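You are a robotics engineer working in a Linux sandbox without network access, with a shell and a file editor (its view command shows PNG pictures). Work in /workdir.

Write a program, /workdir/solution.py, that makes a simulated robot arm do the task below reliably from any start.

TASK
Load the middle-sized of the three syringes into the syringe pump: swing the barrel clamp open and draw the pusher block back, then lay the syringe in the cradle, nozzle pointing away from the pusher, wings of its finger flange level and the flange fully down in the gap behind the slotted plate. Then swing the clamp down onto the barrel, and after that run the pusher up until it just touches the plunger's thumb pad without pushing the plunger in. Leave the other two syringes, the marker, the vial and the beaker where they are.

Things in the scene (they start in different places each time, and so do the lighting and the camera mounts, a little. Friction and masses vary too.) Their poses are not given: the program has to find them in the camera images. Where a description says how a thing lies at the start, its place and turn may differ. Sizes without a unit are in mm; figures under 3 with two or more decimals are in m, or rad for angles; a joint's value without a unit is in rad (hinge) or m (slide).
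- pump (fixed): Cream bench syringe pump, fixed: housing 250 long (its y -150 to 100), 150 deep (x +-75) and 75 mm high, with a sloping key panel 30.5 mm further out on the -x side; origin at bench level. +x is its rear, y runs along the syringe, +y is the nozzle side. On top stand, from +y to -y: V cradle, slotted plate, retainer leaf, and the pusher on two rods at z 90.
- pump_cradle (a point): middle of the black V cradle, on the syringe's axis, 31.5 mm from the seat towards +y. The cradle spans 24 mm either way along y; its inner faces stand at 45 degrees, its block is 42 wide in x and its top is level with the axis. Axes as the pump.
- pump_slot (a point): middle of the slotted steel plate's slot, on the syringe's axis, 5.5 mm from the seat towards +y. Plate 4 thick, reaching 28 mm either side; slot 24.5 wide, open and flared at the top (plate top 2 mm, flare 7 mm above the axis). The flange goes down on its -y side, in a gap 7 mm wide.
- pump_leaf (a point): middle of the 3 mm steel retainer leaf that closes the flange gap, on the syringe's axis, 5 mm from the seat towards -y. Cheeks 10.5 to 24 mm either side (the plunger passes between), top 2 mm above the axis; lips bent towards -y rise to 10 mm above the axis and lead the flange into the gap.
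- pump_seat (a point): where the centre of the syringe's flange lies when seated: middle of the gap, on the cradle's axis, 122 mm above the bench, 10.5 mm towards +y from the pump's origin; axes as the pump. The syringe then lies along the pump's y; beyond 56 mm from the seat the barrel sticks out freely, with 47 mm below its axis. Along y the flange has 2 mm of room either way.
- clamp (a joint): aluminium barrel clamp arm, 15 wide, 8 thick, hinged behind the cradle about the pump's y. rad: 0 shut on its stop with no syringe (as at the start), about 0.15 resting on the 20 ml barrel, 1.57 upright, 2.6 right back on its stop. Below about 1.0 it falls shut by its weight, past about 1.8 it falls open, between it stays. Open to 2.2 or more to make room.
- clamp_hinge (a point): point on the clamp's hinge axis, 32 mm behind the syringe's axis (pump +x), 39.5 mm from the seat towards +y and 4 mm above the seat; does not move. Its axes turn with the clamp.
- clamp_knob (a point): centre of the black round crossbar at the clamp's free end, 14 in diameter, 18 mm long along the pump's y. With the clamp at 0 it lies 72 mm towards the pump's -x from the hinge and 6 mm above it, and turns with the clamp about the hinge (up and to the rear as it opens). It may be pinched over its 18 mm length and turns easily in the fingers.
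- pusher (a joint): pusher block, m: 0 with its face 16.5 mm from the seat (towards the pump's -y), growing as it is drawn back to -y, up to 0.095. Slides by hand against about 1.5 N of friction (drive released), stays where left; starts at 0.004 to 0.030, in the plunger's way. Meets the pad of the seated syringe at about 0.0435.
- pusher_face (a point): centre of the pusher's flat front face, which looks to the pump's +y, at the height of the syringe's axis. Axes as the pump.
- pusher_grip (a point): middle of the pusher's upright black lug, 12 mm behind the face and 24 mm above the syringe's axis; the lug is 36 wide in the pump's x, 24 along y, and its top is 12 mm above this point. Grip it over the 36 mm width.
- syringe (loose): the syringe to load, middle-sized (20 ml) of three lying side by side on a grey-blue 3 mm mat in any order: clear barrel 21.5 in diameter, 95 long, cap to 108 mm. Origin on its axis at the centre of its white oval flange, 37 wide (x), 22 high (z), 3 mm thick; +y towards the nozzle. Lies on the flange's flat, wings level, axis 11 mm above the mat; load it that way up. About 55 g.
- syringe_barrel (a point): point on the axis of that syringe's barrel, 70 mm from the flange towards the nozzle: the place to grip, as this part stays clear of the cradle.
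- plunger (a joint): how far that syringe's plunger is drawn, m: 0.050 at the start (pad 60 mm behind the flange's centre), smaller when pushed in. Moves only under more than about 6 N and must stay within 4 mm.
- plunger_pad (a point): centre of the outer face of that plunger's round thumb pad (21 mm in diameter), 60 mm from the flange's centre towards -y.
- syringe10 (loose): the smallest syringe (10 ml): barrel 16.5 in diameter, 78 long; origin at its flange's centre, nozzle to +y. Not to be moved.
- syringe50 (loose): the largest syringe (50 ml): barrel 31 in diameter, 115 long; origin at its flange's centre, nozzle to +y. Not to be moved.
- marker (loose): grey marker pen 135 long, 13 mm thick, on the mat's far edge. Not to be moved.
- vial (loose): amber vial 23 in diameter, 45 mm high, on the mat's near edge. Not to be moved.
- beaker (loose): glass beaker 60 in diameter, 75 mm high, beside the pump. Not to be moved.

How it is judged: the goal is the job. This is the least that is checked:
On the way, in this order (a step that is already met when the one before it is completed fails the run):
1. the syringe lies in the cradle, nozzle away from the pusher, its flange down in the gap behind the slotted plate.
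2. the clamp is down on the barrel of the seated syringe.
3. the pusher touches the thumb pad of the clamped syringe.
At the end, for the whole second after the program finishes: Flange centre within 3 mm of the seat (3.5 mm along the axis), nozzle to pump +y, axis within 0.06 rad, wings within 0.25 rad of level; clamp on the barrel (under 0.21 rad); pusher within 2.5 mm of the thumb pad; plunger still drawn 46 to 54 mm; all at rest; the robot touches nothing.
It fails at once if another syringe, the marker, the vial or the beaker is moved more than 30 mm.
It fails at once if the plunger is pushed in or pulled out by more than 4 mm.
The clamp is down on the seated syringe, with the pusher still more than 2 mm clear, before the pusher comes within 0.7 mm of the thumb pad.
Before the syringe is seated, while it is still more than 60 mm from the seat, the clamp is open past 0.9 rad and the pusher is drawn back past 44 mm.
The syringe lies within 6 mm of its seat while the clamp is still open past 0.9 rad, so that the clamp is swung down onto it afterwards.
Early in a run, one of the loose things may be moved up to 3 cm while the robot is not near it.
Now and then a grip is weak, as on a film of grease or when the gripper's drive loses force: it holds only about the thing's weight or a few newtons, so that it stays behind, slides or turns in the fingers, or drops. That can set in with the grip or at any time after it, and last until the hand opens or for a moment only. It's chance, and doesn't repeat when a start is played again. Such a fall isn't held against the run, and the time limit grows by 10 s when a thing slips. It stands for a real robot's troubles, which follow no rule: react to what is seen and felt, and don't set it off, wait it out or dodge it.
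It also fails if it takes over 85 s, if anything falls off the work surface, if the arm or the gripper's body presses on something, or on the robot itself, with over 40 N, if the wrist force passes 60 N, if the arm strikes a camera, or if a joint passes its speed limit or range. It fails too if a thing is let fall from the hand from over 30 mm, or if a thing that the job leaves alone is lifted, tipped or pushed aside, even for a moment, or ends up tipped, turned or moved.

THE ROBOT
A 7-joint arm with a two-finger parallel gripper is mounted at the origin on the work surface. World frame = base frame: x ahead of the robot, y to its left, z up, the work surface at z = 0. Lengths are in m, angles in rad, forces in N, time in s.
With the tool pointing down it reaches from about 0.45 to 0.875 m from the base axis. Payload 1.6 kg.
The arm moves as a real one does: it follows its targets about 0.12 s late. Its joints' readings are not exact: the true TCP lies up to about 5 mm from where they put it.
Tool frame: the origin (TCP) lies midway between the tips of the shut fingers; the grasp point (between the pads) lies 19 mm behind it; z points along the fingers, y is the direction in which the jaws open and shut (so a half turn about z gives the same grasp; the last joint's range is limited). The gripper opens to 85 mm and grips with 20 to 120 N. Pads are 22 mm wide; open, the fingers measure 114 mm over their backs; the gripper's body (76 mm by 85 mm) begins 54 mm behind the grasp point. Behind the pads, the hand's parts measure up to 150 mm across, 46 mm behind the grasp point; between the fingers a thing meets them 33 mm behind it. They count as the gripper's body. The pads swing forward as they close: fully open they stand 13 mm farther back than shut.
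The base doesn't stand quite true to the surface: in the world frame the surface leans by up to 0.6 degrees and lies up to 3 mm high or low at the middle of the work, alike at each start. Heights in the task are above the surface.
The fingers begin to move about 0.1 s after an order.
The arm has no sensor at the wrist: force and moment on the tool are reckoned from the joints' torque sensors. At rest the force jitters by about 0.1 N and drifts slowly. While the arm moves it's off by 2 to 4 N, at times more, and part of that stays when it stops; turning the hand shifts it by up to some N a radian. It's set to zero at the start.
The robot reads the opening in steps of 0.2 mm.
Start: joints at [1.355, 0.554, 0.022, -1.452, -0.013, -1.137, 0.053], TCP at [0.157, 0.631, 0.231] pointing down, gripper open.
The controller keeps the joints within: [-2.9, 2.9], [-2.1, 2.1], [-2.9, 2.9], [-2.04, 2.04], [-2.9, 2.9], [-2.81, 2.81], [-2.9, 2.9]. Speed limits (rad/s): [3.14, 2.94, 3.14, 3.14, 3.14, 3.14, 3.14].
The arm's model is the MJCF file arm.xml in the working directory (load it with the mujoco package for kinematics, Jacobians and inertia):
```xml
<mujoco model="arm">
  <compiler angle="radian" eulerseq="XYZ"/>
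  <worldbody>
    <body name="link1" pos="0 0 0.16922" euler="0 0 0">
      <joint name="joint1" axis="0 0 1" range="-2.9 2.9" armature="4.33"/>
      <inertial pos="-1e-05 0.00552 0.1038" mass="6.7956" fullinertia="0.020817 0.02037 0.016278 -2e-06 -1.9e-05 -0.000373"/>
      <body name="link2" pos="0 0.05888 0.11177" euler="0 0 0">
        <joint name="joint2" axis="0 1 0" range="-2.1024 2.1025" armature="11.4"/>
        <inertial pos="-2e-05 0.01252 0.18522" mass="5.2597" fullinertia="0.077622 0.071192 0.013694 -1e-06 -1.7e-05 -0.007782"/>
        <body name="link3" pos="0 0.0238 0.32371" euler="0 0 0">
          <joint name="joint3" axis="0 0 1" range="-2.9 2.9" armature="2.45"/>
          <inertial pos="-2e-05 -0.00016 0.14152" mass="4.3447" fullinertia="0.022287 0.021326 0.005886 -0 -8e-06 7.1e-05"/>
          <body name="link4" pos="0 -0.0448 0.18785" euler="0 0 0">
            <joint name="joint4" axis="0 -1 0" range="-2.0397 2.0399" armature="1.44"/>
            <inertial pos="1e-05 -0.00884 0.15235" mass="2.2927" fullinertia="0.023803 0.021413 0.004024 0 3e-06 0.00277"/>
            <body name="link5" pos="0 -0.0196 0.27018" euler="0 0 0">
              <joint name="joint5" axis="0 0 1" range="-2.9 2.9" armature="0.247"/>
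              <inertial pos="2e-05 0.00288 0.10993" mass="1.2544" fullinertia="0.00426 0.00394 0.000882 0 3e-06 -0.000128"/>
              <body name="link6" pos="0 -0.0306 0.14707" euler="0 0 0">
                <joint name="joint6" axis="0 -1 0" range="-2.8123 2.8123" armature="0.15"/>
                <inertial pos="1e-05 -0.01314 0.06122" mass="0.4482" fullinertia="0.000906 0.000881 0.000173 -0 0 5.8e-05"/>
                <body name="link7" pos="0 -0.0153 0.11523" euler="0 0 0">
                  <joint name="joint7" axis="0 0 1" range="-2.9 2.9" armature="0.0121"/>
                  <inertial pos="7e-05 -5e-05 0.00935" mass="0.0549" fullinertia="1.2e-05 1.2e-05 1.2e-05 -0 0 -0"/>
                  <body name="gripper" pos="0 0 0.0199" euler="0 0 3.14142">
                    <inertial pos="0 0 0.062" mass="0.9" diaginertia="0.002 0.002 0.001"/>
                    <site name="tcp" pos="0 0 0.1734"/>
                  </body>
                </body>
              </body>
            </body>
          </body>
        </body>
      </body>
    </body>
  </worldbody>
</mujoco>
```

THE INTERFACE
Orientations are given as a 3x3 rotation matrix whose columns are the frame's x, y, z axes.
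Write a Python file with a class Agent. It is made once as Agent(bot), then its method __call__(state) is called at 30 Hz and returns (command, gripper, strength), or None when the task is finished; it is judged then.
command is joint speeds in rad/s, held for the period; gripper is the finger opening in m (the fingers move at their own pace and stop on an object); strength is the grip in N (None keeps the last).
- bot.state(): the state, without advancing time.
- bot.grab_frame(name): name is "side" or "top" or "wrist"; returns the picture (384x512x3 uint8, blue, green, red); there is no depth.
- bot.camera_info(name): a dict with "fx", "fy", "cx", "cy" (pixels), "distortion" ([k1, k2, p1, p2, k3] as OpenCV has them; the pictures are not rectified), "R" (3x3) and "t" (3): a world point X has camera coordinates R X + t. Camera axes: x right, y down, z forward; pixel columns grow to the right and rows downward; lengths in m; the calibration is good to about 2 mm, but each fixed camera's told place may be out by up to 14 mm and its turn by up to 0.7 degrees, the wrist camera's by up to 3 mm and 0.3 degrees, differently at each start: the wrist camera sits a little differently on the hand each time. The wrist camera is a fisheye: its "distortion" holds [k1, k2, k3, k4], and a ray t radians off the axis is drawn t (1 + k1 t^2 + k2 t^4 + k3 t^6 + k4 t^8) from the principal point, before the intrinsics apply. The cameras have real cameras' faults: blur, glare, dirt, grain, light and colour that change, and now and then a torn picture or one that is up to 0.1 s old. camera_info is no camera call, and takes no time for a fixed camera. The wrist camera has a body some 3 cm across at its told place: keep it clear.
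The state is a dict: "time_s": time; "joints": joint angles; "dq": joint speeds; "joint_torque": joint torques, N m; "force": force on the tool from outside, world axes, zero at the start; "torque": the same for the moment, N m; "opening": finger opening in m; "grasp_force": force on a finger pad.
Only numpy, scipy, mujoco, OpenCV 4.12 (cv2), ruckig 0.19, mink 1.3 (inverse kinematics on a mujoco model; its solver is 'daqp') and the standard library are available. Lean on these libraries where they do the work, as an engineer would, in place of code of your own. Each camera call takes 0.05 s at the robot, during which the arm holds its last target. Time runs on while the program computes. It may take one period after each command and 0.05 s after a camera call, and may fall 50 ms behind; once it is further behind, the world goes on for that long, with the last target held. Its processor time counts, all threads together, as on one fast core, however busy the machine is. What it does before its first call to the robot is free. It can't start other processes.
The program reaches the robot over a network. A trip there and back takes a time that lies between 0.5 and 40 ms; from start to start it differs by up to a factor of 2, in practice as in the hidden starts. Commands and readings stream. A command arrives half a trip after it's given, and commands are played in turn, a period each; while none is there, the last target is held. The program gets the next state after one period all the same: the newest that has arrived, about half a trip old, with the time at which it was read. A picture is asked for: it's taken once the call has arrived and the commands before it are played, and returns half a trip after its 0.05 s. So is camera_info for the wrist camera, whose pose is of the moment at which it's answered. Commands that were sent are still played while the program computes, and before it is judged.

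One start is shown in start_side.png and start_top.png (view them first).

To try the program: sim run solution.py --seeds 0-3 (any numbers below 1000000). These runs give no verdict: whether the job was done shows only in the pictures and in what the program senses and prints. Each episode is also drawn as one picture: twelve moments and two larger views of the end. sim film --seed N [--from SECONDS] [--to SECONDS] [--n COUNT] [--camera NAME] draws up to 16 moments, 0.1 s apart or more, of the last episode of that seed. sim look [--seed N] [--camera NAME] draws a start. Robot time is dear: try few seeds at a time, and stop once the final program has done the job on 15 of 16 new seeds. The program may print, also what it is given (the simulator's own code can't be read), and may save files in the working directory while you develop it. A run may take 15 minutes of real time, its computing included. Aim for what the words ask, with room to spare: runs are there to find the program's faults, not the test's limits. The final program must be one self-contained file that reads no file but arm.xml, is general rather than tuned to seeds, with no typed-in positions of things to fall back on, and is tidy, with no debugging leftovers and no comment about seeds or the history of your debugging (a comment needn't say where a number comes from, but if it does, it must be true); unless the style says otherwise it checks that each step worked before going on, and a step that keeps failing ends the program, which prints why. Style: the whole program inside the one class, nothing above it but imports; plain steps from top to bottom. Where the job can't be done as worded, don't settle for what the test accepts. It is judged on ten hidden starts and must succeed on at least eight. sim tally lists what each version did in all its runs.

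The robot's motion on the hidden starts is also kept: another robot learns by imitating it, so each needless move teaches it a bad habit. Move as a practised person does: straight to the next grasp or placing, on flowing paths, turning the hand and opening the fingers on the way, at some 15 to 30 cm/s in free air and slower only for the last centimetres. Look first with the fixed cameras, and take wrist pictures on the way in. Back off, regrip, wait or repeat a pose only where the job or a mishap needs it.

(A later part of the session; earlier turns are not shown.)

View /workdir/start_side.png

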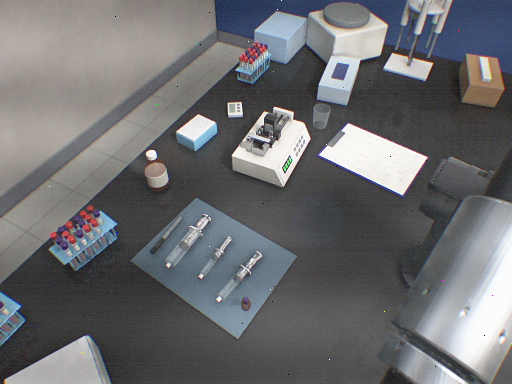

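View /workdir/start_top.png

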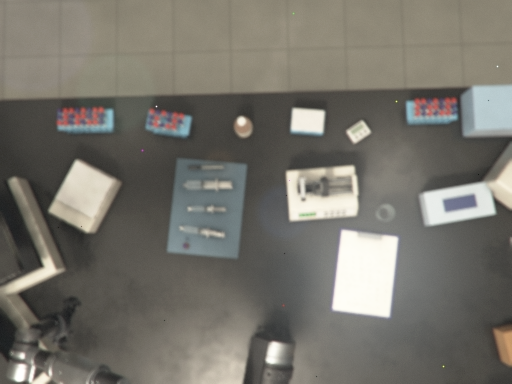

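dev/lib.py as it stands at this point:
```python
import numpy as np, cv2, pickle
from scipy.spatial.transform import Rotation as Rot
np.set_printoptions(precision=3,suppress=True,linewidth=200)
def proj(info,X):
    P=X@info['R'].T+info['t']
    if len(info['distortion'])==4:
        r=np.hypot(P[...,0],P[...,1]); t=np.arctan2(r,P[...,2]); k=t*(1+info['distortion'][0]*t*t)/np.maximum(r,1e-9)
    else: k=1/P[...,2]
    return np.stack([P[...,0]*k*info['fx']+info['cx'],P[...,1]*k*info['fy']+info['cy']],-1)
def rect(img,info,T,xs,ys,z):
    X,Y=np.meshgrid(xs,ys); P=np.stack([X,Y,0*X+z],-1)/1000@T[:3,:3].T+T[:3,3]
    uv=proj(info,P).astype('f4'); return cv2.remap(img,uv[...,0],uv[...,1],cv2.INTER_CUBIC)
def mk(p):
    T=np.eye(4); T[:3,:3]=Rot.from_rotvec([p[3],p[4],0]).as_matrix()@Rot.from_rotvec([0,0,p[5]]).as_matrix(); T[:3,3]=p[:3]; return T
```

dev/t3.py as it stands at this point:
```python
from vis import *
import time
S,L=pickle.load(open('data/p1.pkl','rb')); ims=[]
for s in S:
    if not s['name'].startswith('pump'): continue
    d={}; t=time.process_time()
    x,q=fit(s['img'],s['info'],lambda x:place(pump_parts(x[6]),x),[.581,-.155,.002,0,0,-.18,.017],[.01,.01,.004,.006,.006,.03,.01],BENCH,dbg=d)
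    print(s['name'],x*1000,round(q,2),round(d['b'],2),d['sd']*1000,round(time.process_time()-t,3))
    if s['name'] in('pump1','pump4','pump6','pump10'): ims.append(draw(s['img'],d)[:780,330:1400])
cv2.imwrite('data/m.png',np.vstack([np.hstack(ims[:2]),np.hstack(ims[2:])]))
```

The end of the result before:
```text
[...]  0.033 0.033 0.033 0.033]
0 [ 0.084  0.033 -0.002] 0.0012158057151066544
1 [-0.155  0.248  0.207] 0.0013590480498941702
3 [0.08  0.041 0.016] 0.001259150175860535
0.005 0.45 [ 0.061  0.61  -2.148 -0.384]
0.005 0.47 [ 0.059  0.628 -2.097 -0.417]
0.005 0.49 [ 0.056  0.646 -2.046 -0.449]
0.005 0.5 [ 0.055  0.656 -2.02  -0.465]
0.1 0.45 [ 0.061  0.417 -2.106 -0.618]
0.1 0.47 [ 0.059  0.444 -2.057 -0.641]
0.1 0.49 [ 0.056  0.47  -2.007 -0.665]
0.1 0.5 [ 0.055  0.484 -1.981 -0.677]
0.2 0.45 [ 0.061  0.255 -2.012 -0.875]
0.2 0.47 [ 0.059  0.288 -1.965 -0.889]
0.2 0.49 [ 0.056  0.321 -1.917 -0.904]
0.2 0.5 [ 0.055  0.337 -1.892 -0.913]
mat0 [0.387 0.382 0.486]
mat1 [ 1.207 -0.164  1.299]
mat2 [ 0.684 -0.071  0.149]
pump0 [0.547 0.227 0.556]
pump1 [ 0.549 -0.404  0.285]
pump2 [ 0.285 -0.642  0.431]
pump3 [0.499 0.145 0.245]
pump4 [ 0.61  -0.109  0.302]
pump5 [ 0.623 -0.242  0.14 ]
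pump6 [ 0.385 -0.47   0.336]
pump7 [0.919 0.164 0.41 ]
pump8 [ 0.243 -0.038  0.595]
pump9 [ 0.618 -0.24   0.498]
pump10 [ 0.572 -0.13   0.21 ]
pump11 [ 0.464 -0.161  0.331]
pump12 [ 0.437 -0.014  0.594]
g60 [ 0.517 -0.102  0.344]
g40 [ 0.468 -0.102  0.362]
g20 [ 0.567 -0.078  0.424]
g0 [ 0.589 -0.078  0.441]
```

```bash
cd /workdir; cat > solution.py <<'E'
import itertools

import cv2
import mink
import mujoco
import numpy as np
import ruckig
from scipy.spatial.transform import Rotation


class Agent:
    """Loads the 20 ml syringe into the syringe pump.

    A pose is (x, y, z, roll, pitch, yaw) in m and rad. The pump's frame has its origin at the
    seat. The hand's frame has its origin at the TCP, x towards the wrist camera and z up the
    fingers. Things are found by matching convex parts, given in mm, with the pictures.
    Methods that take time are generators, which yield one command per period.
    """

    class Failed(Exception):
        """A step did not work; the text says why."""

    PERIOD = 1 / 30
    TRIES = 4
    FAST, NEAR, SLOW = 0.28, 0.15, 0.04     # m/s
    SEAT_HEIGHT = 0.122
    CLEAR_HEIGHT = 0.060                    # TCP above the seat, clear of all that is on the pump
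    CLAMP_OPEN, CLAMP_ON_BARREL = 2.6, 0.15
    PUSHER_BACK, PUSHER_AT_PAD = 0.062, 0.0435
    BARREL_GRIP = 0.072                     # from the flange

    # Blue, green, red. DULL is for faces that mirror the light, whose edges can't be trusted.
    WHITE, STEEL, DULL, BLACK = (220, 220, 220), (200, 200, 200), (90, 90, 90), (50, 50, 50)
    BENCH, MAT, CLEAR = (80, 80, 80), (170, 150, 125), (182, 167, 150)
    RUBBER, GREEN = (95, 95, 95), (40, 150, 40)

    def __init__(self, bot):
        cv2.setNumThreads(1)
        model = mujoco.MjModel.from_xml_path("arm.xml")
        self.target, self.measured = mink.Configuration(model), mink.Configuration(model)
        self.reach_task = mink.FrameTask("tcp", "site", position_cost=1.0, orientation_cost=0.3)
        self.elbow_task = mink.PostureTask(model, cost=[0, 0, 3e-3, 0, 0, 0, 0], gain=0.02)
        self.elbow_task.set_target(np.zeros(7))
        self.limits = [mink.ConfigurationLimit(model, min_distance_from_limits=0.02)]

        self.bot = bot
        self.state = bot.state()
        self.target.update(self.state["joints"])
        self.pose = self.pose_of(self.hand(self.state))     # where the hand is told to be
        self.opening, self.strength = 0.085, 20
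        self.forces = [self.state["force"]]
        self.pusher, self.clamp = 0.017, 0.0
        self.steps = self.job()

    def __call__(self, state):
        self.state = state
        self.forces.append(state["force"])
        return next(self.steps, None)

    # ---------------------------------------------------------------- the job

    def job(self):
        try:
            self.calibrate_wrist_camera()
            self.find_pump()
            self.find_mat()
            self.find_syringe(self.mat[:2])
            yield from self.approach_pump()
            yield from self.attempt(self.open_clamp)
            yield from self.attempt(self.draw_pusher_back)
            yield from self.attempt(self.load_syringe)
            yield from self.attempt(self.shut_clamp)
            yield from self.attempt(self.run_pusher_up)
            yield from self.move((self.raised(self.CLEAR_HEIGHT), self.NEAR, 0))
            print("Done: the syringe is seated and clamped, and the pusher is at its thumb pad.")
        except self.Failed as reason:
            print(f"Giving up: {reason}")

    def attempt(self, step):
        name = step.__name__.replace("_", " ")
        for _ in range(self.TRIES):
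            try:
                return (yield from step())
            except self.Failed as reason:
                print(f"{self.state['time_s']:.1f} s, {name}: {reason}")
        raise self.Failed(f"'{name}' failed {self.TRIES} times")

    def approach_pump(self):
        self.opening = 0.042
        yield from self.move((self.on_pump(-0.045, 0.03, 0.085), self.FAST, 0))
        for _ in range(self.TRIES):
            yield from self.wait(0.15)
            view = self.look("wrist")
            turns = self.pump[5] + np.linspace(-0.06, 0.06, 5)
            pose = self.search(view, self.pump_parts(self.pusher, 0), self.BENCH, self.pump,
                               0.045, turns, 0.003)[0][1]
            if self.track_pump(view, pose, (0.006, 0.006, 0.004, 0.007, 0.007, 0.03)):
                self.side_error = self.pump[:2] - self.pump_from_side
                return
        raise self.Failed("the wrist camera can't make out the pump")

    def open_clamp(self):
        yield from self.swing_clamp(self.CLAMP_OPEN - 0.03)
        self.clamp = self.CLAMP_OPEN

    def draw_pusher_back(self):
        flipped = np.cos(self.syringe[5] - self.pump[5]) < 0
        turn = np.pi / 2 if flipped else -np.pi / 2
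        yield from self.grip_pusher(turn)
        self.track_pump(self.look("wrist"))
        yield from self.slide_pusher(self.PUSHER_BACK, self.NEAR)
        yield from self.release(0.052)
        self.track_pump(self.look("wrist"))

    def load_syringe(self):
        self.find_syringe(self.mat[:2])
        guess = self.syringe + [*self.side_error, 0, 0, 0, 0]
        above = self.at_barrel(guess, 0.055, 0.085)
        yield from self.travel(above, 0.036)
        yield from self.wait(0.15)
        view = self.look("wrist")
        turns = guess[5] + np.linspace(-0.12, 0.12, 7)
        pose = self.search(view, self.syringe_parts(), self.MAT, guess, 0.04, turns, 0.0015)[0][1]
        self.syringe, match = self.fit(
            view, lambda x: self.placed(self.syringe_parts(), self.matrix(x)), pose,
            (0.003, 0.003, 0.003, 0.002, 0.01, 0.03), self.MAT, 330, (3, 3, 2, 2))
        grip = self.at_barrel(self.syringe, self.BARREL_GRIP, -0.007)
        yield from self.move((grip + [0, 0, 0.03, 0, 0, 0], self.NEAR, 0.03), (grip, self.NEAR, 0))
        yield from self.grip(0.0215, 50)
        held = np.linalg.inv(self.hand(self.state)) @ self.matrix(self.syringe)
        self.held = self.pose_of(held)
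        self.held[[1, 5]] = 0, np.pi / 2
        self.track_held(self.look("wrist"), self.MAT)
        yield from self.move((self.raised(self.CLEAR_HEIGHT), self.FAST, 0.08),
                             (self.carrying(self.CLEAR_HEIGHT), self.FAST, 0.03),
                             (self.carrying(0.028), self.NEAR, 0))
        yield from self.wait(0.15)
        view = self.look("wrist")
        self.track_pump(view)
        self.track_held(view, self.BENCH)
        yield from self.move((self.carrying(-0.001), self.SLOW, 0), limit=8)
        yield from self.release(0.034)
        self.track_pump(self.look("wrist"))

    def shut_clamp(self):
        yield from self.swing_clamp(self.CLAMP_ON_BARREL)
        self.track_pump(self.look("wrist"))

    def run_pusher_up(self):
        yield from self.grip_pusher(np.pi / 2)
        self.track_pump(self.look("wrist"))
        yield from self.slide_pusher(self.PUSHER_AT_PAD - 0.0007, 0.01)
        yield from self.release(0.052)
        self.track_pump(self.look("wrist"))

    # ---------------------------------------------------------------- handling

    def swing_clamp(self, angle):
        yield from self.travel(self.at_knob(self.clamp), 0.040)
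        yield from self.grip(0.018, 20)
        sweep = angle - self.clamp
        yield from self.follow([self.at_knob(self.clamp + share * sweep)
                                for share in self.profile(abs(sweep) * 0.072, self.NEAR)], 30)
        self.clamp = angle
        yield from self.release(0.036)

    def grip_pusher(self, turn):
        yield from self.travel(self.on_pump(0, -0.0285 - self.pusher, 0.016, turn), 0.056)
        yield from self.grip(0.036, 20)

    def slide_pusher(self, goal, speed):
        shift = self.matrix(self.pump)[:3, 1] * (self.pusher - goal)
        yield from self.move((self.pose + [*shift, 0, 0, 0], speed, 0))
        self.pusher = goal

    def grip(self, width, strength):
        yield from self.wait(0.05)
        self.opening, self.strength = 0.0, strength
        yield from self.wait(0.3)
        for _ in range(30):
            before = self.state["opening"]
            yield from self.wait(0.07)
            if before - self.state["opening"] < 0.0005:
                break
        if abs(self.state["opening"] - width) > 0.0025:
            raise self.Failed(f"the fingers shut to {self.state['opening'] * 1000:.1f} mm")

    def release(self, opening):
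        yield from self.wait(0.07)
        self.opening = opening
        for _ in range(30):
            yield self.command(self.pose)
            if self.state["opening"] > opening - 0.004:
                break

    # ---------------------------------------------------------------- poses of the hand

    def on_pump(self, x, y, z, turn=0.0):
        return self.hand_pose(self.matrix(self.pump) @ self.matrix((x, y, z, 0, 0, turn)))

    def at_knob(self, angle):
        x, _, z = (self.clamp_frame(angle) @ (-0.072, 0, 0.006, 1))[:3]
        return self.on_pump(x, 0.0395, z - 0.010)

    def at_barrel(self, syringe, along, height):
        """Over the barrel, the camera above the flange; near the base the hand leans outwards."""
        frame = self.matrix(syringe) @ self.matrix((0, along, height, 0, 0, -np.pi / 2))
        x, y = frame[:2, 3]
        radius = np.hypot(x, y)
        lean = np.clip((0.505 - radius) / 0.3, 0, 0.45)
        frame[:3, :3] = Rotation.from_rotvec(np.array([-y, x, 0]) * lean / radius).as_matrix() @ frame[:3, :3]
        return self.hand_pose(frame)

    def carrying(self, height):
        """The pose that puts the held syringe this high above its seat."""
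        syringe = self.matrix(self.pump) @ self.matrix((0, 0, height, 0, 0, 0))
        return self.hand_pose(syringe @ np.linalg.inv(self.matrix(self.held)))

    def raised(self, height, pose=None):
        pose = np.array(self.pose if pose is None else pose)
        pose[2] = max(pose[2], self.pump[2] + height)
        return pose

    def hand_pose(self, frame):
        """A frame as a pose, with the yaw unwrapped into the range of the last joint."""
        pose = self.pose_of(frame)
        bearing = np.arctan2(pose[1], pose[0])
        pose[5] = bearing + (pose[5] - bearing + np.pi) % (2 * np.pi) - np.pi
        return pose

    def hand(self, state):
        self.measured.update(state["joints"])
        tcp = self.measured.get_transform_frame_to_world("tcp", "site").as_matrix()
        return tcp @ np.diag([1.0, -1, -1, 1])

    @staticmethod
    def matrix(pose):
        frame = np.eye(4)
        frame[:3, :3], frame[:3, 3] = Rotation.from_euler("XYZ", pose[3:6]).as_matrix(), pose[:3]
        return frame

    @staticmethod
    def pose_of(frame):
        return np.r_[frame[:3, 3], Rotation.from_matrix(frame[:3, :3]).as_euler("XYZ")]

    # ---------------------------------------------------------------- motion

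    def travel(self, goal, opening):
        """Up, over and down in one flowing path, setting the fingers on the way."""
        self.opening = opening
        distance = np.linalg.norm(goal[:2] - self.pose[:2])
        yield from self.move((self.raised(self.CLEAR_HEIGHT), self.FAST, 0.015),
                             (self.raised(self.CLEAR_HEIGHT, goal), self.FAST, max(0.015, 0.25 * distance)),
                             (goal, self.NEAR, 0))

    def move(self, *legs, limit=25):
        """Legs are (goal, speed, blend): the next leg sets in when 'blend' of this one is left."""
        path, start, begin = np.tile(self.pose, (900, 1)), self.pose, 0
        end = 0
        for goal, speed, blend in legs:
            change = goal - start
            length = max(np.linalg.norm(change[:3]), 0.14 * np.linalg.norm(change[3:]))
            shares = self.profile(length, speed)
            path[begin:] += np.outer(np.pad(shares, (0, len(path) - begin - len(shares)), "edge"), change)
            end = max(end, begin + len(shares))
            start, begin = goal, begin + np.argmax((1 - shares) * length <= blend)
        return (yield from self.follow(path[:end], limit))

    def profile(self, length, speed):
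        """The share of a way that is covered after each period."""
        length = max(length, 1e-6)
        limits, trajectory = ruckig.InputParameter(1), ruckig.Trajectory(1)
        limits.current_position, limits.target_position = [0.0], [length]
        limits.max_velocity, limits.max_acceleration, limits.max_jerk = [speed], [0.7], [4.0]
        ruckig.Ruckig(1).calculate(limits, trajectory)
        times = np.arange(self.PERIOD, trajectory.duration, self.PERIOD)
        return np.array([trajectory.at_time(t)[0][0] / length for t in times] + [1.0])

    def follow(self, path, limit):
        before = np.mean(self.forces[-3:], axis=0)
        for pose in path:
            yield self.command(pose)
            if np.linalg.norm(self.state["force"] - before) > limit:
                return False
        return True

    def wait(self, seconds):
        for _ in range(round(seconds / self.PERIOD)):
            yield self.command(self.pose)

    def command(self, pose):
        self.pose, before = np.array(pose), self.target.q
        self.reach_task.set_target(mink.SE3.from_matrix(self.matrix(pose) @ np.diag([1.0, -1, -1, 1])))
        for _ in range(2):
            step = mink.solve_ik(self.target, [self.reach_task, self.elbow_task], 1.0, "daqp",
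                                 damping=1e-9, limits=self.limits)
            self.target.integrate_inplace(step, 1.0)
        speeds = (self.target.q - before) / self.PERIOD
        speeds /= max(1.0, np.abs(speeds).max() / 2.6)
        self.target.update(before + speeds * self.PERIOD)
        return speeds, self.opening, self.strength

    # ---------------------------------------------------------------- finding things

    def calibrate_wrist_camera(self):
        """Finds how the camera sits on the hand from where it sees the finger pads."""
        lens = self.lens = self.bot.camera_info("wrist")
        told = np.eye(4)
        told[:3, :3], told[:3, 3] = lens["R"], lens["t"]
        self.hand_to_camera = told @ self.hand(self.state)
        eye = self.matrix((*np.linalg.inv(self.hand_to_camera)[:3, 3], 0, 0, 0))
        error = lambda x: eye @ self.matrix(x) @ np.linalg.inv(eye)
        for _ in range(self.TRIES):
            view = self.look("wrist")
            pads = self.finger_parts(self.state["opening"])
            x, match = self.fit(view, lambda x: self.placed(pads, view["hand"] @ error(x)), np.zeros(6),
                                [0.0015] * 3 + [0.0025] * 3, None, 300, (9, 8, 6, 4, 3, 2, 2))
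            if match > 0.55:
                self.hand_to_camera = self.hand_to_camera @ error(x)
                return
        raise self.Failed("the wrist camera can't make out the finger pads")

    def find_pump(self):
        parts = self.pump_parts(self.pusher, 0)
        top, side = self.look("top"), self.look("side")
        ahead = (0.55, 0, self.SEAT_HEIGHT, 0, 0, 0)
        score, pose = self.search(top, parts, self.BENCH, ahead, 0.42, np.arange(-np.pi, np.pi, 0.1), 0.007, 0.075)[0]
        if score < 0.35:
            raise self.Failed("the top camera shows no pump")
        turns = pose[5] + np.linspace(-0.1, 0.1, 7)
        poses = [self.search(view, parts, self.BENCH, pose, 0.06, turns, 0.004, 0.075)[0][1] for view in (top, side)]
        self.pump, self.pump_from_side = np.mean(poses, axis=0), poses[1][:2]

    def find_mat(self):
        parts = [(self.box((-172, 172), (-132, 132), (0,)), self.MAT)]
        self.mat = self.search(self.look("top"), parts, self.BENCH, (0.55, 0, 0.003, 0, 0, 0), 0.45,
                               np.arange(0, np.pi, 0.1), 0.008)[0][1]

    def find_syringe(self, around):
        view = self.look("side")
        found = self.search(view, self.syringe_parts(), self.MAT, (*around, 0.014, 0, 0, 0), 0.18,
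                            np.arange(-np.pi, np.pi, 0.07), 0.003)
        self.syringe = found[0][1]

    def track_pump(self, view, guess=None, spread=(0.0007, 0.0007, 0.0007, 0.002, 0.002, 0.002)):
        guess = self.pump if guess is None else guess
        model = lambda x: self.placed(self.pump_parts(x[6], self.clamp), self.matrix(x))
        x, match = self.fit(view, model, np.r_[guess, self.pusher], (*spread, 0.008), self.BENCH, 245, (6, 4, 3, 2, 2))
        if match < 0.45:
            return False
        self.pump, self.pusher = x[:6], x[6]
        return True

    def track_held(self, view, ground):
        model = lambda x: self.placed(self.syringe_parts(), view["hand"] @ self.matrix(x))
        x, match = self.fit(view, model, self.held, (0.002, 0.0005, 0.002, 0.01, 0.02, 0.005), ground, 245, (4, 3, 2, 2))

    # ---------------------------------------------------------------- shapes

    def pump_parts(self, pusher, clamp):
        """In the order in which they cover each other, seen from above."""
        box, face = self.box, -16.5 - 1000 * pusher
        length, cradle, lug = (-160.5, 89.5), (7.5, 55.2), (face - 23.5, face)
        return [
            (np.vstack([box((-75, 75), length, (-122, -47)), box((-105.5,), length, (-122, -105))]), self.WHITE),
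            (np.vstack([box((-83,), (-5, 56), (-63,)), box((-93,), (-5, 56), (-85,))]), self.GREEN),
            (box((-36.3, 36.3), (-160.3, -148.5), (-47, -15)), self.WHITE),
            (self.rod((-144.5, -6.5), 3.1) - (0, 0, 32), self.BLACK),
            (box((-33, 33), (face - 25, face), (-42, -17)), self.DULL),
            (box((-33.7, 33.7), (face - 25.3, face), (-17,)), self.BLACK),
            (box((-24, 24), (-8.5, 55.5), (-22, 0)), self.STEEL),
            *[(np.vstack([box((x,), cradle, (2.2,)), box((0,), cradle, (-14.5,))]), self.BLACK) for x in (-17.3, 17.3)],
            (box((-28, 28), (3.5, 7.5), (-17, 2)), self.DULL),
            *self.clamp_parts(clamp),
            (box((-18, 18), lug, (-17, 36)), self.DULL),
            (box((-17.7, 17.7), lug, (36,)), self.BLACK)]

    def clamp_parts(self, angle):
        frame = self.clamp_frame(angle)
        parts = [(self.rod((-8.5, 8.5), 7) + (-72, 0, 6), self.BLACK),
                 (self.box((-66, 8), (-7.6, 7.6), (11,)), self.WHITE)]
        return [(1000 * points, shade) for points, shade in self.placed(parts, frame)]

    def clamp_frame(self, angle):
        return self.matrix((0.032, 0.0395, 0.004, 0, angle, 0))

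    def syringe_parts(self):
        rod = self.rod
        marks = [(self.box(np.array([-1, 1]) * (2.7 if k % 2 else 5.1), np.array([17.5, 18.3]) + 6 * k, (11,)), self.BLACK)
                 for k in range(11)]
        return [(rod((0, 95), 10.75), self.CLEAR), (rod((-60, 30), 8.1), self.WHITE),
                (rod((29.8, 37.8), 9.3), self.RUBBER), (rod((95, 108), 5.9), self.WHITE),
                (rod((-1.8, 1.8), 11) * (18.5 / 11, 1, 1), self.WHITE), (rod((-60, -58), 10.5), self.WHITE), *marks]

    def finger_parts(self, opening):
        half = 500 * opening
        tip = 57.6 - np.sqrt(57.5 ** 2 - (half - 5.7) ** 2)     # the pads swing back as they open
        sides = [np.array([half, half + 6.6]) * sign for sign in (-1, 1)]
        return [(np.vstack([self.box((-10.9, 10.9), y, (tip + 3.6, tip + 37)), self.box((-7.3, 7.3), y, (tip,))]), self.BLACK)
                for y in sides]

    @staticmethod
    def box(x, y, z):
        return np.array(list(itertools.product(x, y, z)), float)

    @staticmethod
    def rod(ends, radius):
        angle = np.tile(np.linspace(0, 2 * np.pi, 24, endpoint=False), 2)
        return np.stack([radius * np.cos(angle), np.repeat(ends, 24), radius * np.sin(angle)], axis=1)

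    @staticmethod
    def placed(parts, frame):
        """Parts in mm as parts in the world."""
        return [(points / 1000 @ frame[:3, :3].T + frame[:3, 3], shade) for points, shade in parts]

    # ---------------------------------------------------------------- pictures

    def look(self, name):
        """A picture together with its camera's calibration."""
        image = self.bot.grab_frame(name)
        if name != "wrist":
            return dict(self.bot.camera_info(name), image=image)
        hand = self.hand(self.bot.state())
        camera = self.hand_to_camera @ np.linalg.inv(hand)
        grey = cv2.GaussianBlur(cv2.transform(np.float32(image), np.array([[0, 0.5, 0.5]])), (0, 0), 0.7)
        return dict(self.lens, R=camera[:3, :3], t=camera[:3, 3], image=image, grey=grey, hand=hand)

    @staticmethod
    def project(view, points):
        seen = points @ view["R"].T + view["t"]
        k = view["distortion"]
        off_axis = np.hypot(seen[..., 0], seen[..., 1]) + 1e-12
        ray = np.arctan2(off_axis, seen[..., 2]) if len(k) == 4 else off_axis / seen[..., 2]
        scale = ray * (1 + k[0] * ray ** 2 + k[1] * ray ** 4) / off_axis
        return seen[..., :2] * scale[..., None] * (view["fx"], view["fy"]) + (view["cx"], view["cy"])

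    @staticmethod
    def detail(image):
        """Local differences of brightness and colour, evened out against glare and shade."""
        channels = cv2.transform(image, np.array([[0, 0.5, 0.5], [-2, 0, 2], [-1, 2, -1]]))
        channels -= cv2.GaussianBlur(channels, (0, 0), 2)
        energy = cv2.GaussianBlur(cv2.transform(channels ** 2, np.ones((1, 3))), (0, 0), 3)
        return channels / np.sqrt(energy + 25)[..., None]

    def search(self, view, parts, ground, guess, reach, turns, cell, level=None):
        """Template search on a level plan of the picture: (score, pose) for each turn, best first."""
        centre, level = np.array(guess[:3]), guess[2] if level is None else level
        eye = -view["R"].T @ view["t"] - centre
        corners = np.vstack([points[:, :2] for points, _ in parts]) / 1000
        low, high = corners.min(axis=0) - 5 * cell, corners.max(axis=0) + 5 * cell
        size, steps = np.int32((high - low) / cell), int(reach / cell)

        half = reach + np.linalg.norm(np.maximum(-low, high))
        grid = np.arange(-half, half, cell)
        x, y = np.meshgrid(centre[0] + grid, centre[1] + grid)
        pixels = np.float32(self.project(view, np.dstack([x, y, np.full_like(x, level)])))
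        blur = max(0.4, 0.5 * cell * view["fx"] / np.linalg.norm(eye))
        image = cv2.GaussianBlur(np.float32(view["image"]), (0, 0), blur)
        plan = self.detail(cv2.remap(image, pixels, None, cv2.INTER_LINEAR, borderMode=cv2.BORDER_REPLICATE))

        found = []
        for turn in turns:
            rotation = Rotation.from_euler("z", turn).as_matrix()
            source = rotation.T @ eye
            drawing = np.full((3 * size[1], 3 * size[0], 3), ground, np.uint8)
            for points, shade in parts:
                rays = points / 1000 - source
                flat = source[:2] + rays[:, :2] * (level - centre[2] - source[2]) / rays[:, 2:]
                hull = cv2.convexHull(np.int32(((flat - low) / cell * 3 + 1) * 16))
                cv2.fillConvexPoly(drawing, hull, shade, shift=4)
            template = np.float32(cv2.resize(drawing, size, interpolation=cv2.INTER_AREA))
            template = self.detail(cv2.GaussianBlur(template, (0, 0), 0.6))
            rotation = rotation[:2, :2]
            warp = np.c_[rotation, (rotation @ (low - steps * cell) + half) / cell]
            turned = cv2.warpAffine(plan, warp, size + 2 * steps, flags=cv2.INTER_LINEAR | cv2.WARP_INVERSE_MAP)
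            _, score, _, peak = cv2.minMaxLoc(cv2.matchTemplate(turned, template, cv2.TM_CCOEFF_NORMED))
            place = centre[:2] + rotation @ (np.array(peak) - steps) * cell
            found.append((score, np.r_[place, guess[2:5], turn]))
        return sorted(found, key=lambda item: -item[0])

    def outline(self, view, parts, ground, last_row):
        """Points along the parts' visible outlines, some 3 pixels apart.

        Returns the two corners that each point lies between and its share of the way, its pixel,
        its outward normal, the sign of the step in brightness (0 if any) and its weight.
        """
        owner = np.zeros(view["grey"].shape, np.uint8)
        rows, offset = [], 0
        for number, (points, shade) in enumerate(parts, 1):
            seen = points @ view["R"].T + view["t"]
            flat = np.float32(seen[:, :2] / seen[:, 2:])
            first = cv2.convexHull(flat, returnPoints=False).ravel()
            second = np.roll(first, -1)
            length = np.linalg.norm(flat[second] - flat[first], axis=1) * view["fx"] / 3
            count = np.ceil(length).astype(int)
            edge = np.repeat(np.arange(len(first)), count)
            share = (np.arange(len(edge)) - (np.cumsum(count) - count)[edge] + 0.5) / count[edge]
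            first, second = first[edge], second[edge]
            along = points[second] - points[first]
            pixel, further = self.project(view, points[first] + along * [share[:, None], share[:, None] + 1e-3])
            cv2.fillPoly(owner, [np.int32(pixel * 8)], number, shift=3)
            if shade not in (self.DULL, self.GREEN):
                rows.append(np.c_[first + offset, second + offset, share, pixel, (further - pixel)[:, ::-1] * (1, -1),
                                  length[edge] / count[edge], np.full(len(edge), number)])
            offset += len(points)
        rows = np.vstack(rows)
        rows = rows[np.all((rows[:, 3:5] > 8) & (rows[:, 3:5] < (owner.shape[1] - 8, last_row)), axis=1)]
        pixel, normal, number = rows[:, 3:5], rows[:, 5:7], rows[:, 8].astype(int)
        normal /= np.linalg.norm(normal, axis=1, keepdims=True)
        inner, outer = (owner[tuple(np.int32(pixel + way * normal + 0.5).T[::-1])] for way in (-1, 2.5))
        brightness = np.array([(ground or self.WHITE)[2]] + [shade[2] for _, shade in parts])
        step = brightness[outer] - brightness[number]
        keep = (inner <= number) & (outer < number) & (np.abs(step) > 22)
        sign = np.sign(step) * (ground is not None)
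        return [column[keep] for column in (rows[:, :2].astype(int), rows[:, 2:3], pixel, normal, sign, rows[:, 7])]

    @staticmethod
    def nearest_edges(view, pixel, normal, sign, reach):
        """How far along each normal the picture has its edge, and how distinct that is (0 to 1)."""
        way = np.arange(-reach - 1.5, reach + 1.6, 0.5)
        lines = np.float32(pixel[:, None] + way[:, None] * normal[:, None])
        profile = cv2.remap(view["grey"], lines, None, cv2.INTER_LINEAR, borderMode=cv2.BORDER_REPLICATE)
        slope, way = profile[:, 2:] - profile[:, :-2], way[1:-1]
        slope = np.maximum(np.where(sign[:, None], slope * sign[:, None], np.abs(slope)), 0)
        peak = np.argmax((slope * np.exp(-0.5 * (way / reach) ** 2))[:, 2:-2], axis=1)[:, None] + np.arange(5)
        crest = np.take_along_axis(slope, peak, axis=1)
        height = crest[:, 2]
        distance = np.average(way[peak], axis=1, weights=np.maximum(crest - 0.3 * height[:, None], 1e-6))
        return distance, height ** 2 / (height ** 2 + 25)

    def fit(self, view, model, guess, spread, ground, last_row, reaches):
        """Adjusts model(x) to the picture's edges, held to the guess by its spread.

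        Edges are sought ever closer by ('reaches', in pixels). Returns x and the share of the
        outline that lies on edges.
        """
        corners = lambda parts: np.vstack([points for points, _ in parts])
        spread, start = np.array(spread), corners(model(guess))
        nudges = np.array([corners(model(guess + 0.01 * step)) - start for step in np.diag(spread)])
        change = np.zeros(len(spread) + 1)      # in units of the spread; the last is glare's bloom
        for reach in reaches:
            parts = model(guess + change[:-1] * spread)
            ends, share, pixel, normal, sign, weight = self.outline(view, parts, ground, last_row)
            if len(pixel) < 10:
                return guess, 0.0
            distance, distinct = self.nearest_edges(view, pixel, normal, sign, reach)
            nudged = corners(parts) + nudges
            moved = self.project(view, nudged[:, ends[:, 0]] * (1 - share) + nudged[:, ends[:, 1]] * share)
            jacobian = np.c_[100 * np.sum((moved - pixel) * normal, axis=2).T, -0.5 * sign]
            wanted = distance + jacobian[:, :-1] @ change[:-1]
            for _ in range(4):
                miss = wanted - jacobian @ change
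                weighted = jacobian.T * (weight * distinct / (1 + (miss / (0.3 * reach)) ** 2) / 1.5 ** 2)
                change = np.linalg.solve(weighted @ jacobian + np.eye(len(change)), weighted @ wanted)
        return guess + change[:-1] * spread, np.average((np.abs(miss) < 1.2) * distinct, weights=weight)
E
cat > dev/mkrun.py <<'E'
# builds run.py = solution.py + a logging subclass
import sys
src=open('solution.py').read()
src+='''
import pickle as _pk, time as _t, os as _os, sys as _sys
_Base=Agent
class Agent(_Base):
    def __init__(s,bot):
        s._v=[]; s._log=[]; s._ev=[]; s._n=0
        super().__init__(bot)
    def look(s,name):
        v=super().look(name); v['_i']=len(s._v)
        s._v.append(dict({k:x for k,x in v.items() if k!='grey'},name=name,time=s.bot.state()['time_s'],st=s.bot.state(),who=_sys._getframe(1).f_code.co_name,
            mem={k:np.copy(getattr(s,k)) for k in ('pump','pusher','clamp','syringe','held','pose','seated') if getattr(s,k,None) is not None}))
        return v
    def fit(s,view,model,guess,spread,ground,last_row,reaches,*a,**k):
        t=_t.process_time(); r=super().fit(view,model,guess,spread,ground,last_row,reaches,*a,**k)
        s._ev.append(dict(kind='fit',i=view['_i'],who=_sys._getframe(1).f_code.co_name,guess=np.array(guess),x=np.array(r[0]),match=r[1],parts=model(r[0]),ground=ground,row=last_row,cpu=_t.process_time()-t)); return r
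    def search(s,view,*a,**k):
        t=_t.process_time(); r=super().search(view,*a,**k)
        s._ev.append(dict(kind='search',i=view['_i'],who=_sys._getframe(1).f_code.co_name,x=r[0][1],match=r[0][0],cpu=_t.process_time()-t)); return r
    def __call__(s,st):
        try: r=super().__call__(st)
        except Exception:
            import traceback; print(traceback.format_exc()); r=None
        g=s.steps; names=[]
        while g is not None and getattr(g,'gi_frame',None): names.append(g.gi_code.co_name); g=g.gi_yieldfrom
        s._log.append((st,s.pose.copy(),s.opening,'/'.join(n for n in names if n not in('job','attempt'))))
        if r is None:
            n='log_%d_%d'%(_t.time()*10%1e7,_os.getpid()); print('LOG',n); _pk.dump((s._v,s._ev,s._log),open('data/'+n+'.pkl','wb'))
        return r
'''
if len(sys.argv)>1: src+=open(sys.argv[1]).read()
open('run.py','w').write(src)
E
cat > dev/go.sh <<'E'
#!/bin/bash
# usage: go.sh seeds [extra]
cd /workdir; python dev/mkrun.py $2; sim run run.py --seeds $1 > data/out.txt 2>&1
python - <<'P'
import re,os
seed=None
for l in open('data/out.txt'):
    m=re.match(r'seed (\d+):',l)
    if m: seed=m[1]
    m=re.search(r'LOG (\S+)',l)
    if m: os.replace(f'data/{m[1]}.pkl',f'data/r{seed}.pkl')
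    else: print(l.rstrip().replace('peaks (forces smoothed over 0.04 s; joint_speed as a share of its limit)','peaks'))
P
E
chmod +x dev/go.sh
cat > dev/show.py <<'E'
import sys; sys.path.insert(0,'.')
from lib import *
from solution import Agent
import mujoco,mink
A=Agent.__new__(Agent); A.measured=mink.Configuration(mujoco.MjModel.from_xml_path('arm.xml'))
def load(s):
    V,E,L=pickle.load(open(f'data/r{s}.pkl','rb'))
    for v in V:
        if v['name']=='wrist': v['grey']=cv2.GaussianBlur(cv2.transform(np.float32(v['image']),np.array([[0,.5,.5]])),(0,0),.7)
    return V,E,L
def overlay(v,fits,k=2):
    im=cv2.resize(cv2.convertScaleAbs(v['image'],alpha=240/np.percentile(v['image'],99)),None,fx=k,fy=k,interpolation=cv2.INTER_CUBIC)
    for e in fits:
        _,_,px,n,sg,w=A.outline(v,e['parts'],e['ground'],e['row'])[:6]
        if not len(px): continue
        d,q=A.nearest_edges(v,px,n,sg,2)
        for p,a,b in zip(px,d,q): cv2.circle(im,tuple(np.int32(((p+.5)*k-.5)*8)),7,(255,100,0) if b<.3 else (0,200,0) if abs(a)<1.2 else (0,0,255),-1,16,3)
    return im
def tile(ims,n):
    ims=ims+[0*ims[0]]*(-len(ims)%n); return np.vstack([np.hstack(ims[i:i+n]) for i in range(0,len(ims),n)])
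if __name__=='__main__':
    V,E,L=load(sys.argv[1]); opt=sys.argv[2] if len(sys.argv)>2 else ''
    for e in E: print(e['i'],'%.1f'%V[e['i']]['time'],V[e['i']]['who'],e['kind'],e['who'],(e['x']*1000).round(1),'%.2f cpu %.3f'%(e['match'],e['cpu']))
    ims=[]
    for i,v in enumerate(V):
        if v['name']!='wrist' or i==0: continue
        im=overlay(v,[e for e in E if e['i']==i and e['kind']=='fit'])[:620,200:900].copy(); cv2.putText(im,'%d %s %.1f'%(i,v['who'],v['time']),(5,20),0,.7,(0,0,255),2); ims.append(im)
    cv2.imwrite('data/m.png',tile(ims,3 if len(ims)<10 else 4))
    if 'f' in opt:
        for st,p,o,n in L[::3]: print('%.1f'%st['time_s'],(p[:3]*1000).round(1),st['force'].round(1),'%.1f %.0f'%(st['opening']*1000,st['grasp_force']),n)
E
dev/go.sh 0; python dev/show.py 0
```

```text
seed 0: ran (33.1 s, 1.2 s of it while the program computed)
  peaks: {'wrist_N': 22.82, 'joint_speed': 0.69}
  printed:
    Done: the syringe is seated and clamped, and the pusher is at its thumb pad.
seed 0 drawn, picture: /workdir/pics/film_14_0.png
1 run
0 0.1 calibrate_wrist_camera fit calibrate_wrist_camera [-1.3 -1.   0.5  0.4  0.6  0.8] 0.81 cpu 0.010
1 0.1 find_pump search find_pump [ 592.9 -147.6  122.     0.     0.  -241.6] 0.71 cpu 0.266
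1 0.1 find_pump search find_pump [ 589.  -146.7  122.     0.     0.  -208.3] 0.71 cpu 0.020
2 0.2 find_pump search find_pump [ 572.1 -127.6  122.     0.     0.  -174.9] 0.51 cpu 0.016
3 0.5 find_mat search find_mat [585.5 227.6   3.    0.    0.  200. ] 0.48 cpu 0.179
4 0.7 find_syringe search find_syringe [  580.9   260.3    14.      0.      0.  -3001.6] 0.67 cpu 0.507
5 4.8 approach_pump search approach_pump [ 582.6 -143.6  122.     0.     0.  -161.6] 0.60 cpu 0.020
5 4.8 approach_pump fit track_pump [ 584.6 -143.2  121.1    1.6    1.1 -181.7   20.6] 0.94 cpu 0.020
6 10.7 draw_pusher_back fit track_pump [ 583.7 -143.8  120.8    0.5    5.4 -180.9   21.2] 0.76 cpu 0.019
7 11.8 draw_pusher_back fit track_pump [ 584.2 -141.4  120.8    0.1    8.3 -180.9   65.5] 0.87 cpu 0.016
8 11.8 find_syringe search find_syringe [  580.9   260.3    14.      0.      0.  -3001.6] 0.69 cpu 0.545
9 15.2 load_syringe search load_syringe [  589.3   254.9    14.      0.      0.  -3041.6] 0.59 cpu 0.032
9 15.2 load_syringe fit load_syringe [  589.2   254.7    14.7     0.2     1.1 -3020.5] 0.70 cpu 0.024
10 16.8 load_syringe fit track_held [  71.9    0.4    5.8    3.7   -3.2 1572.9] 0.78 cpu 0.016
11 20.1 load_syringe fit track_pump [ 585.2 -144.   121.7   -3.     4.8 -180.7   65.5] 0.67 cpu 0.017
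11 20.1 load_syringe fit track_held [  71.9    0.2    5.5    3.6    3.3 1570.1] 0.65 cpu 0.016
12 21.3 load_syringe fit track_pump [ 584.5 -144.4  121.9   -2.2    7.4 -183.4   65.5] 0.57 cpu 0.021
13 25.9 shut_clamp fit track_pump [ 584.4 -143.6  121.6   -1.8    7.4 -182.3   64.7] 0.83 cpu 0.026
14 28.5 run_pusher_up fit track_pump [ 583.7 -143.5  121.2   -1.5    8.3 -181.6   63.7] 0.77 cpu 0.015
15 31.1 run_pusher_up fit track_pump [ 583.9 -143.1  121.    -1.9    8.  -181.    45.3] 0.78 cpu 0.021
```

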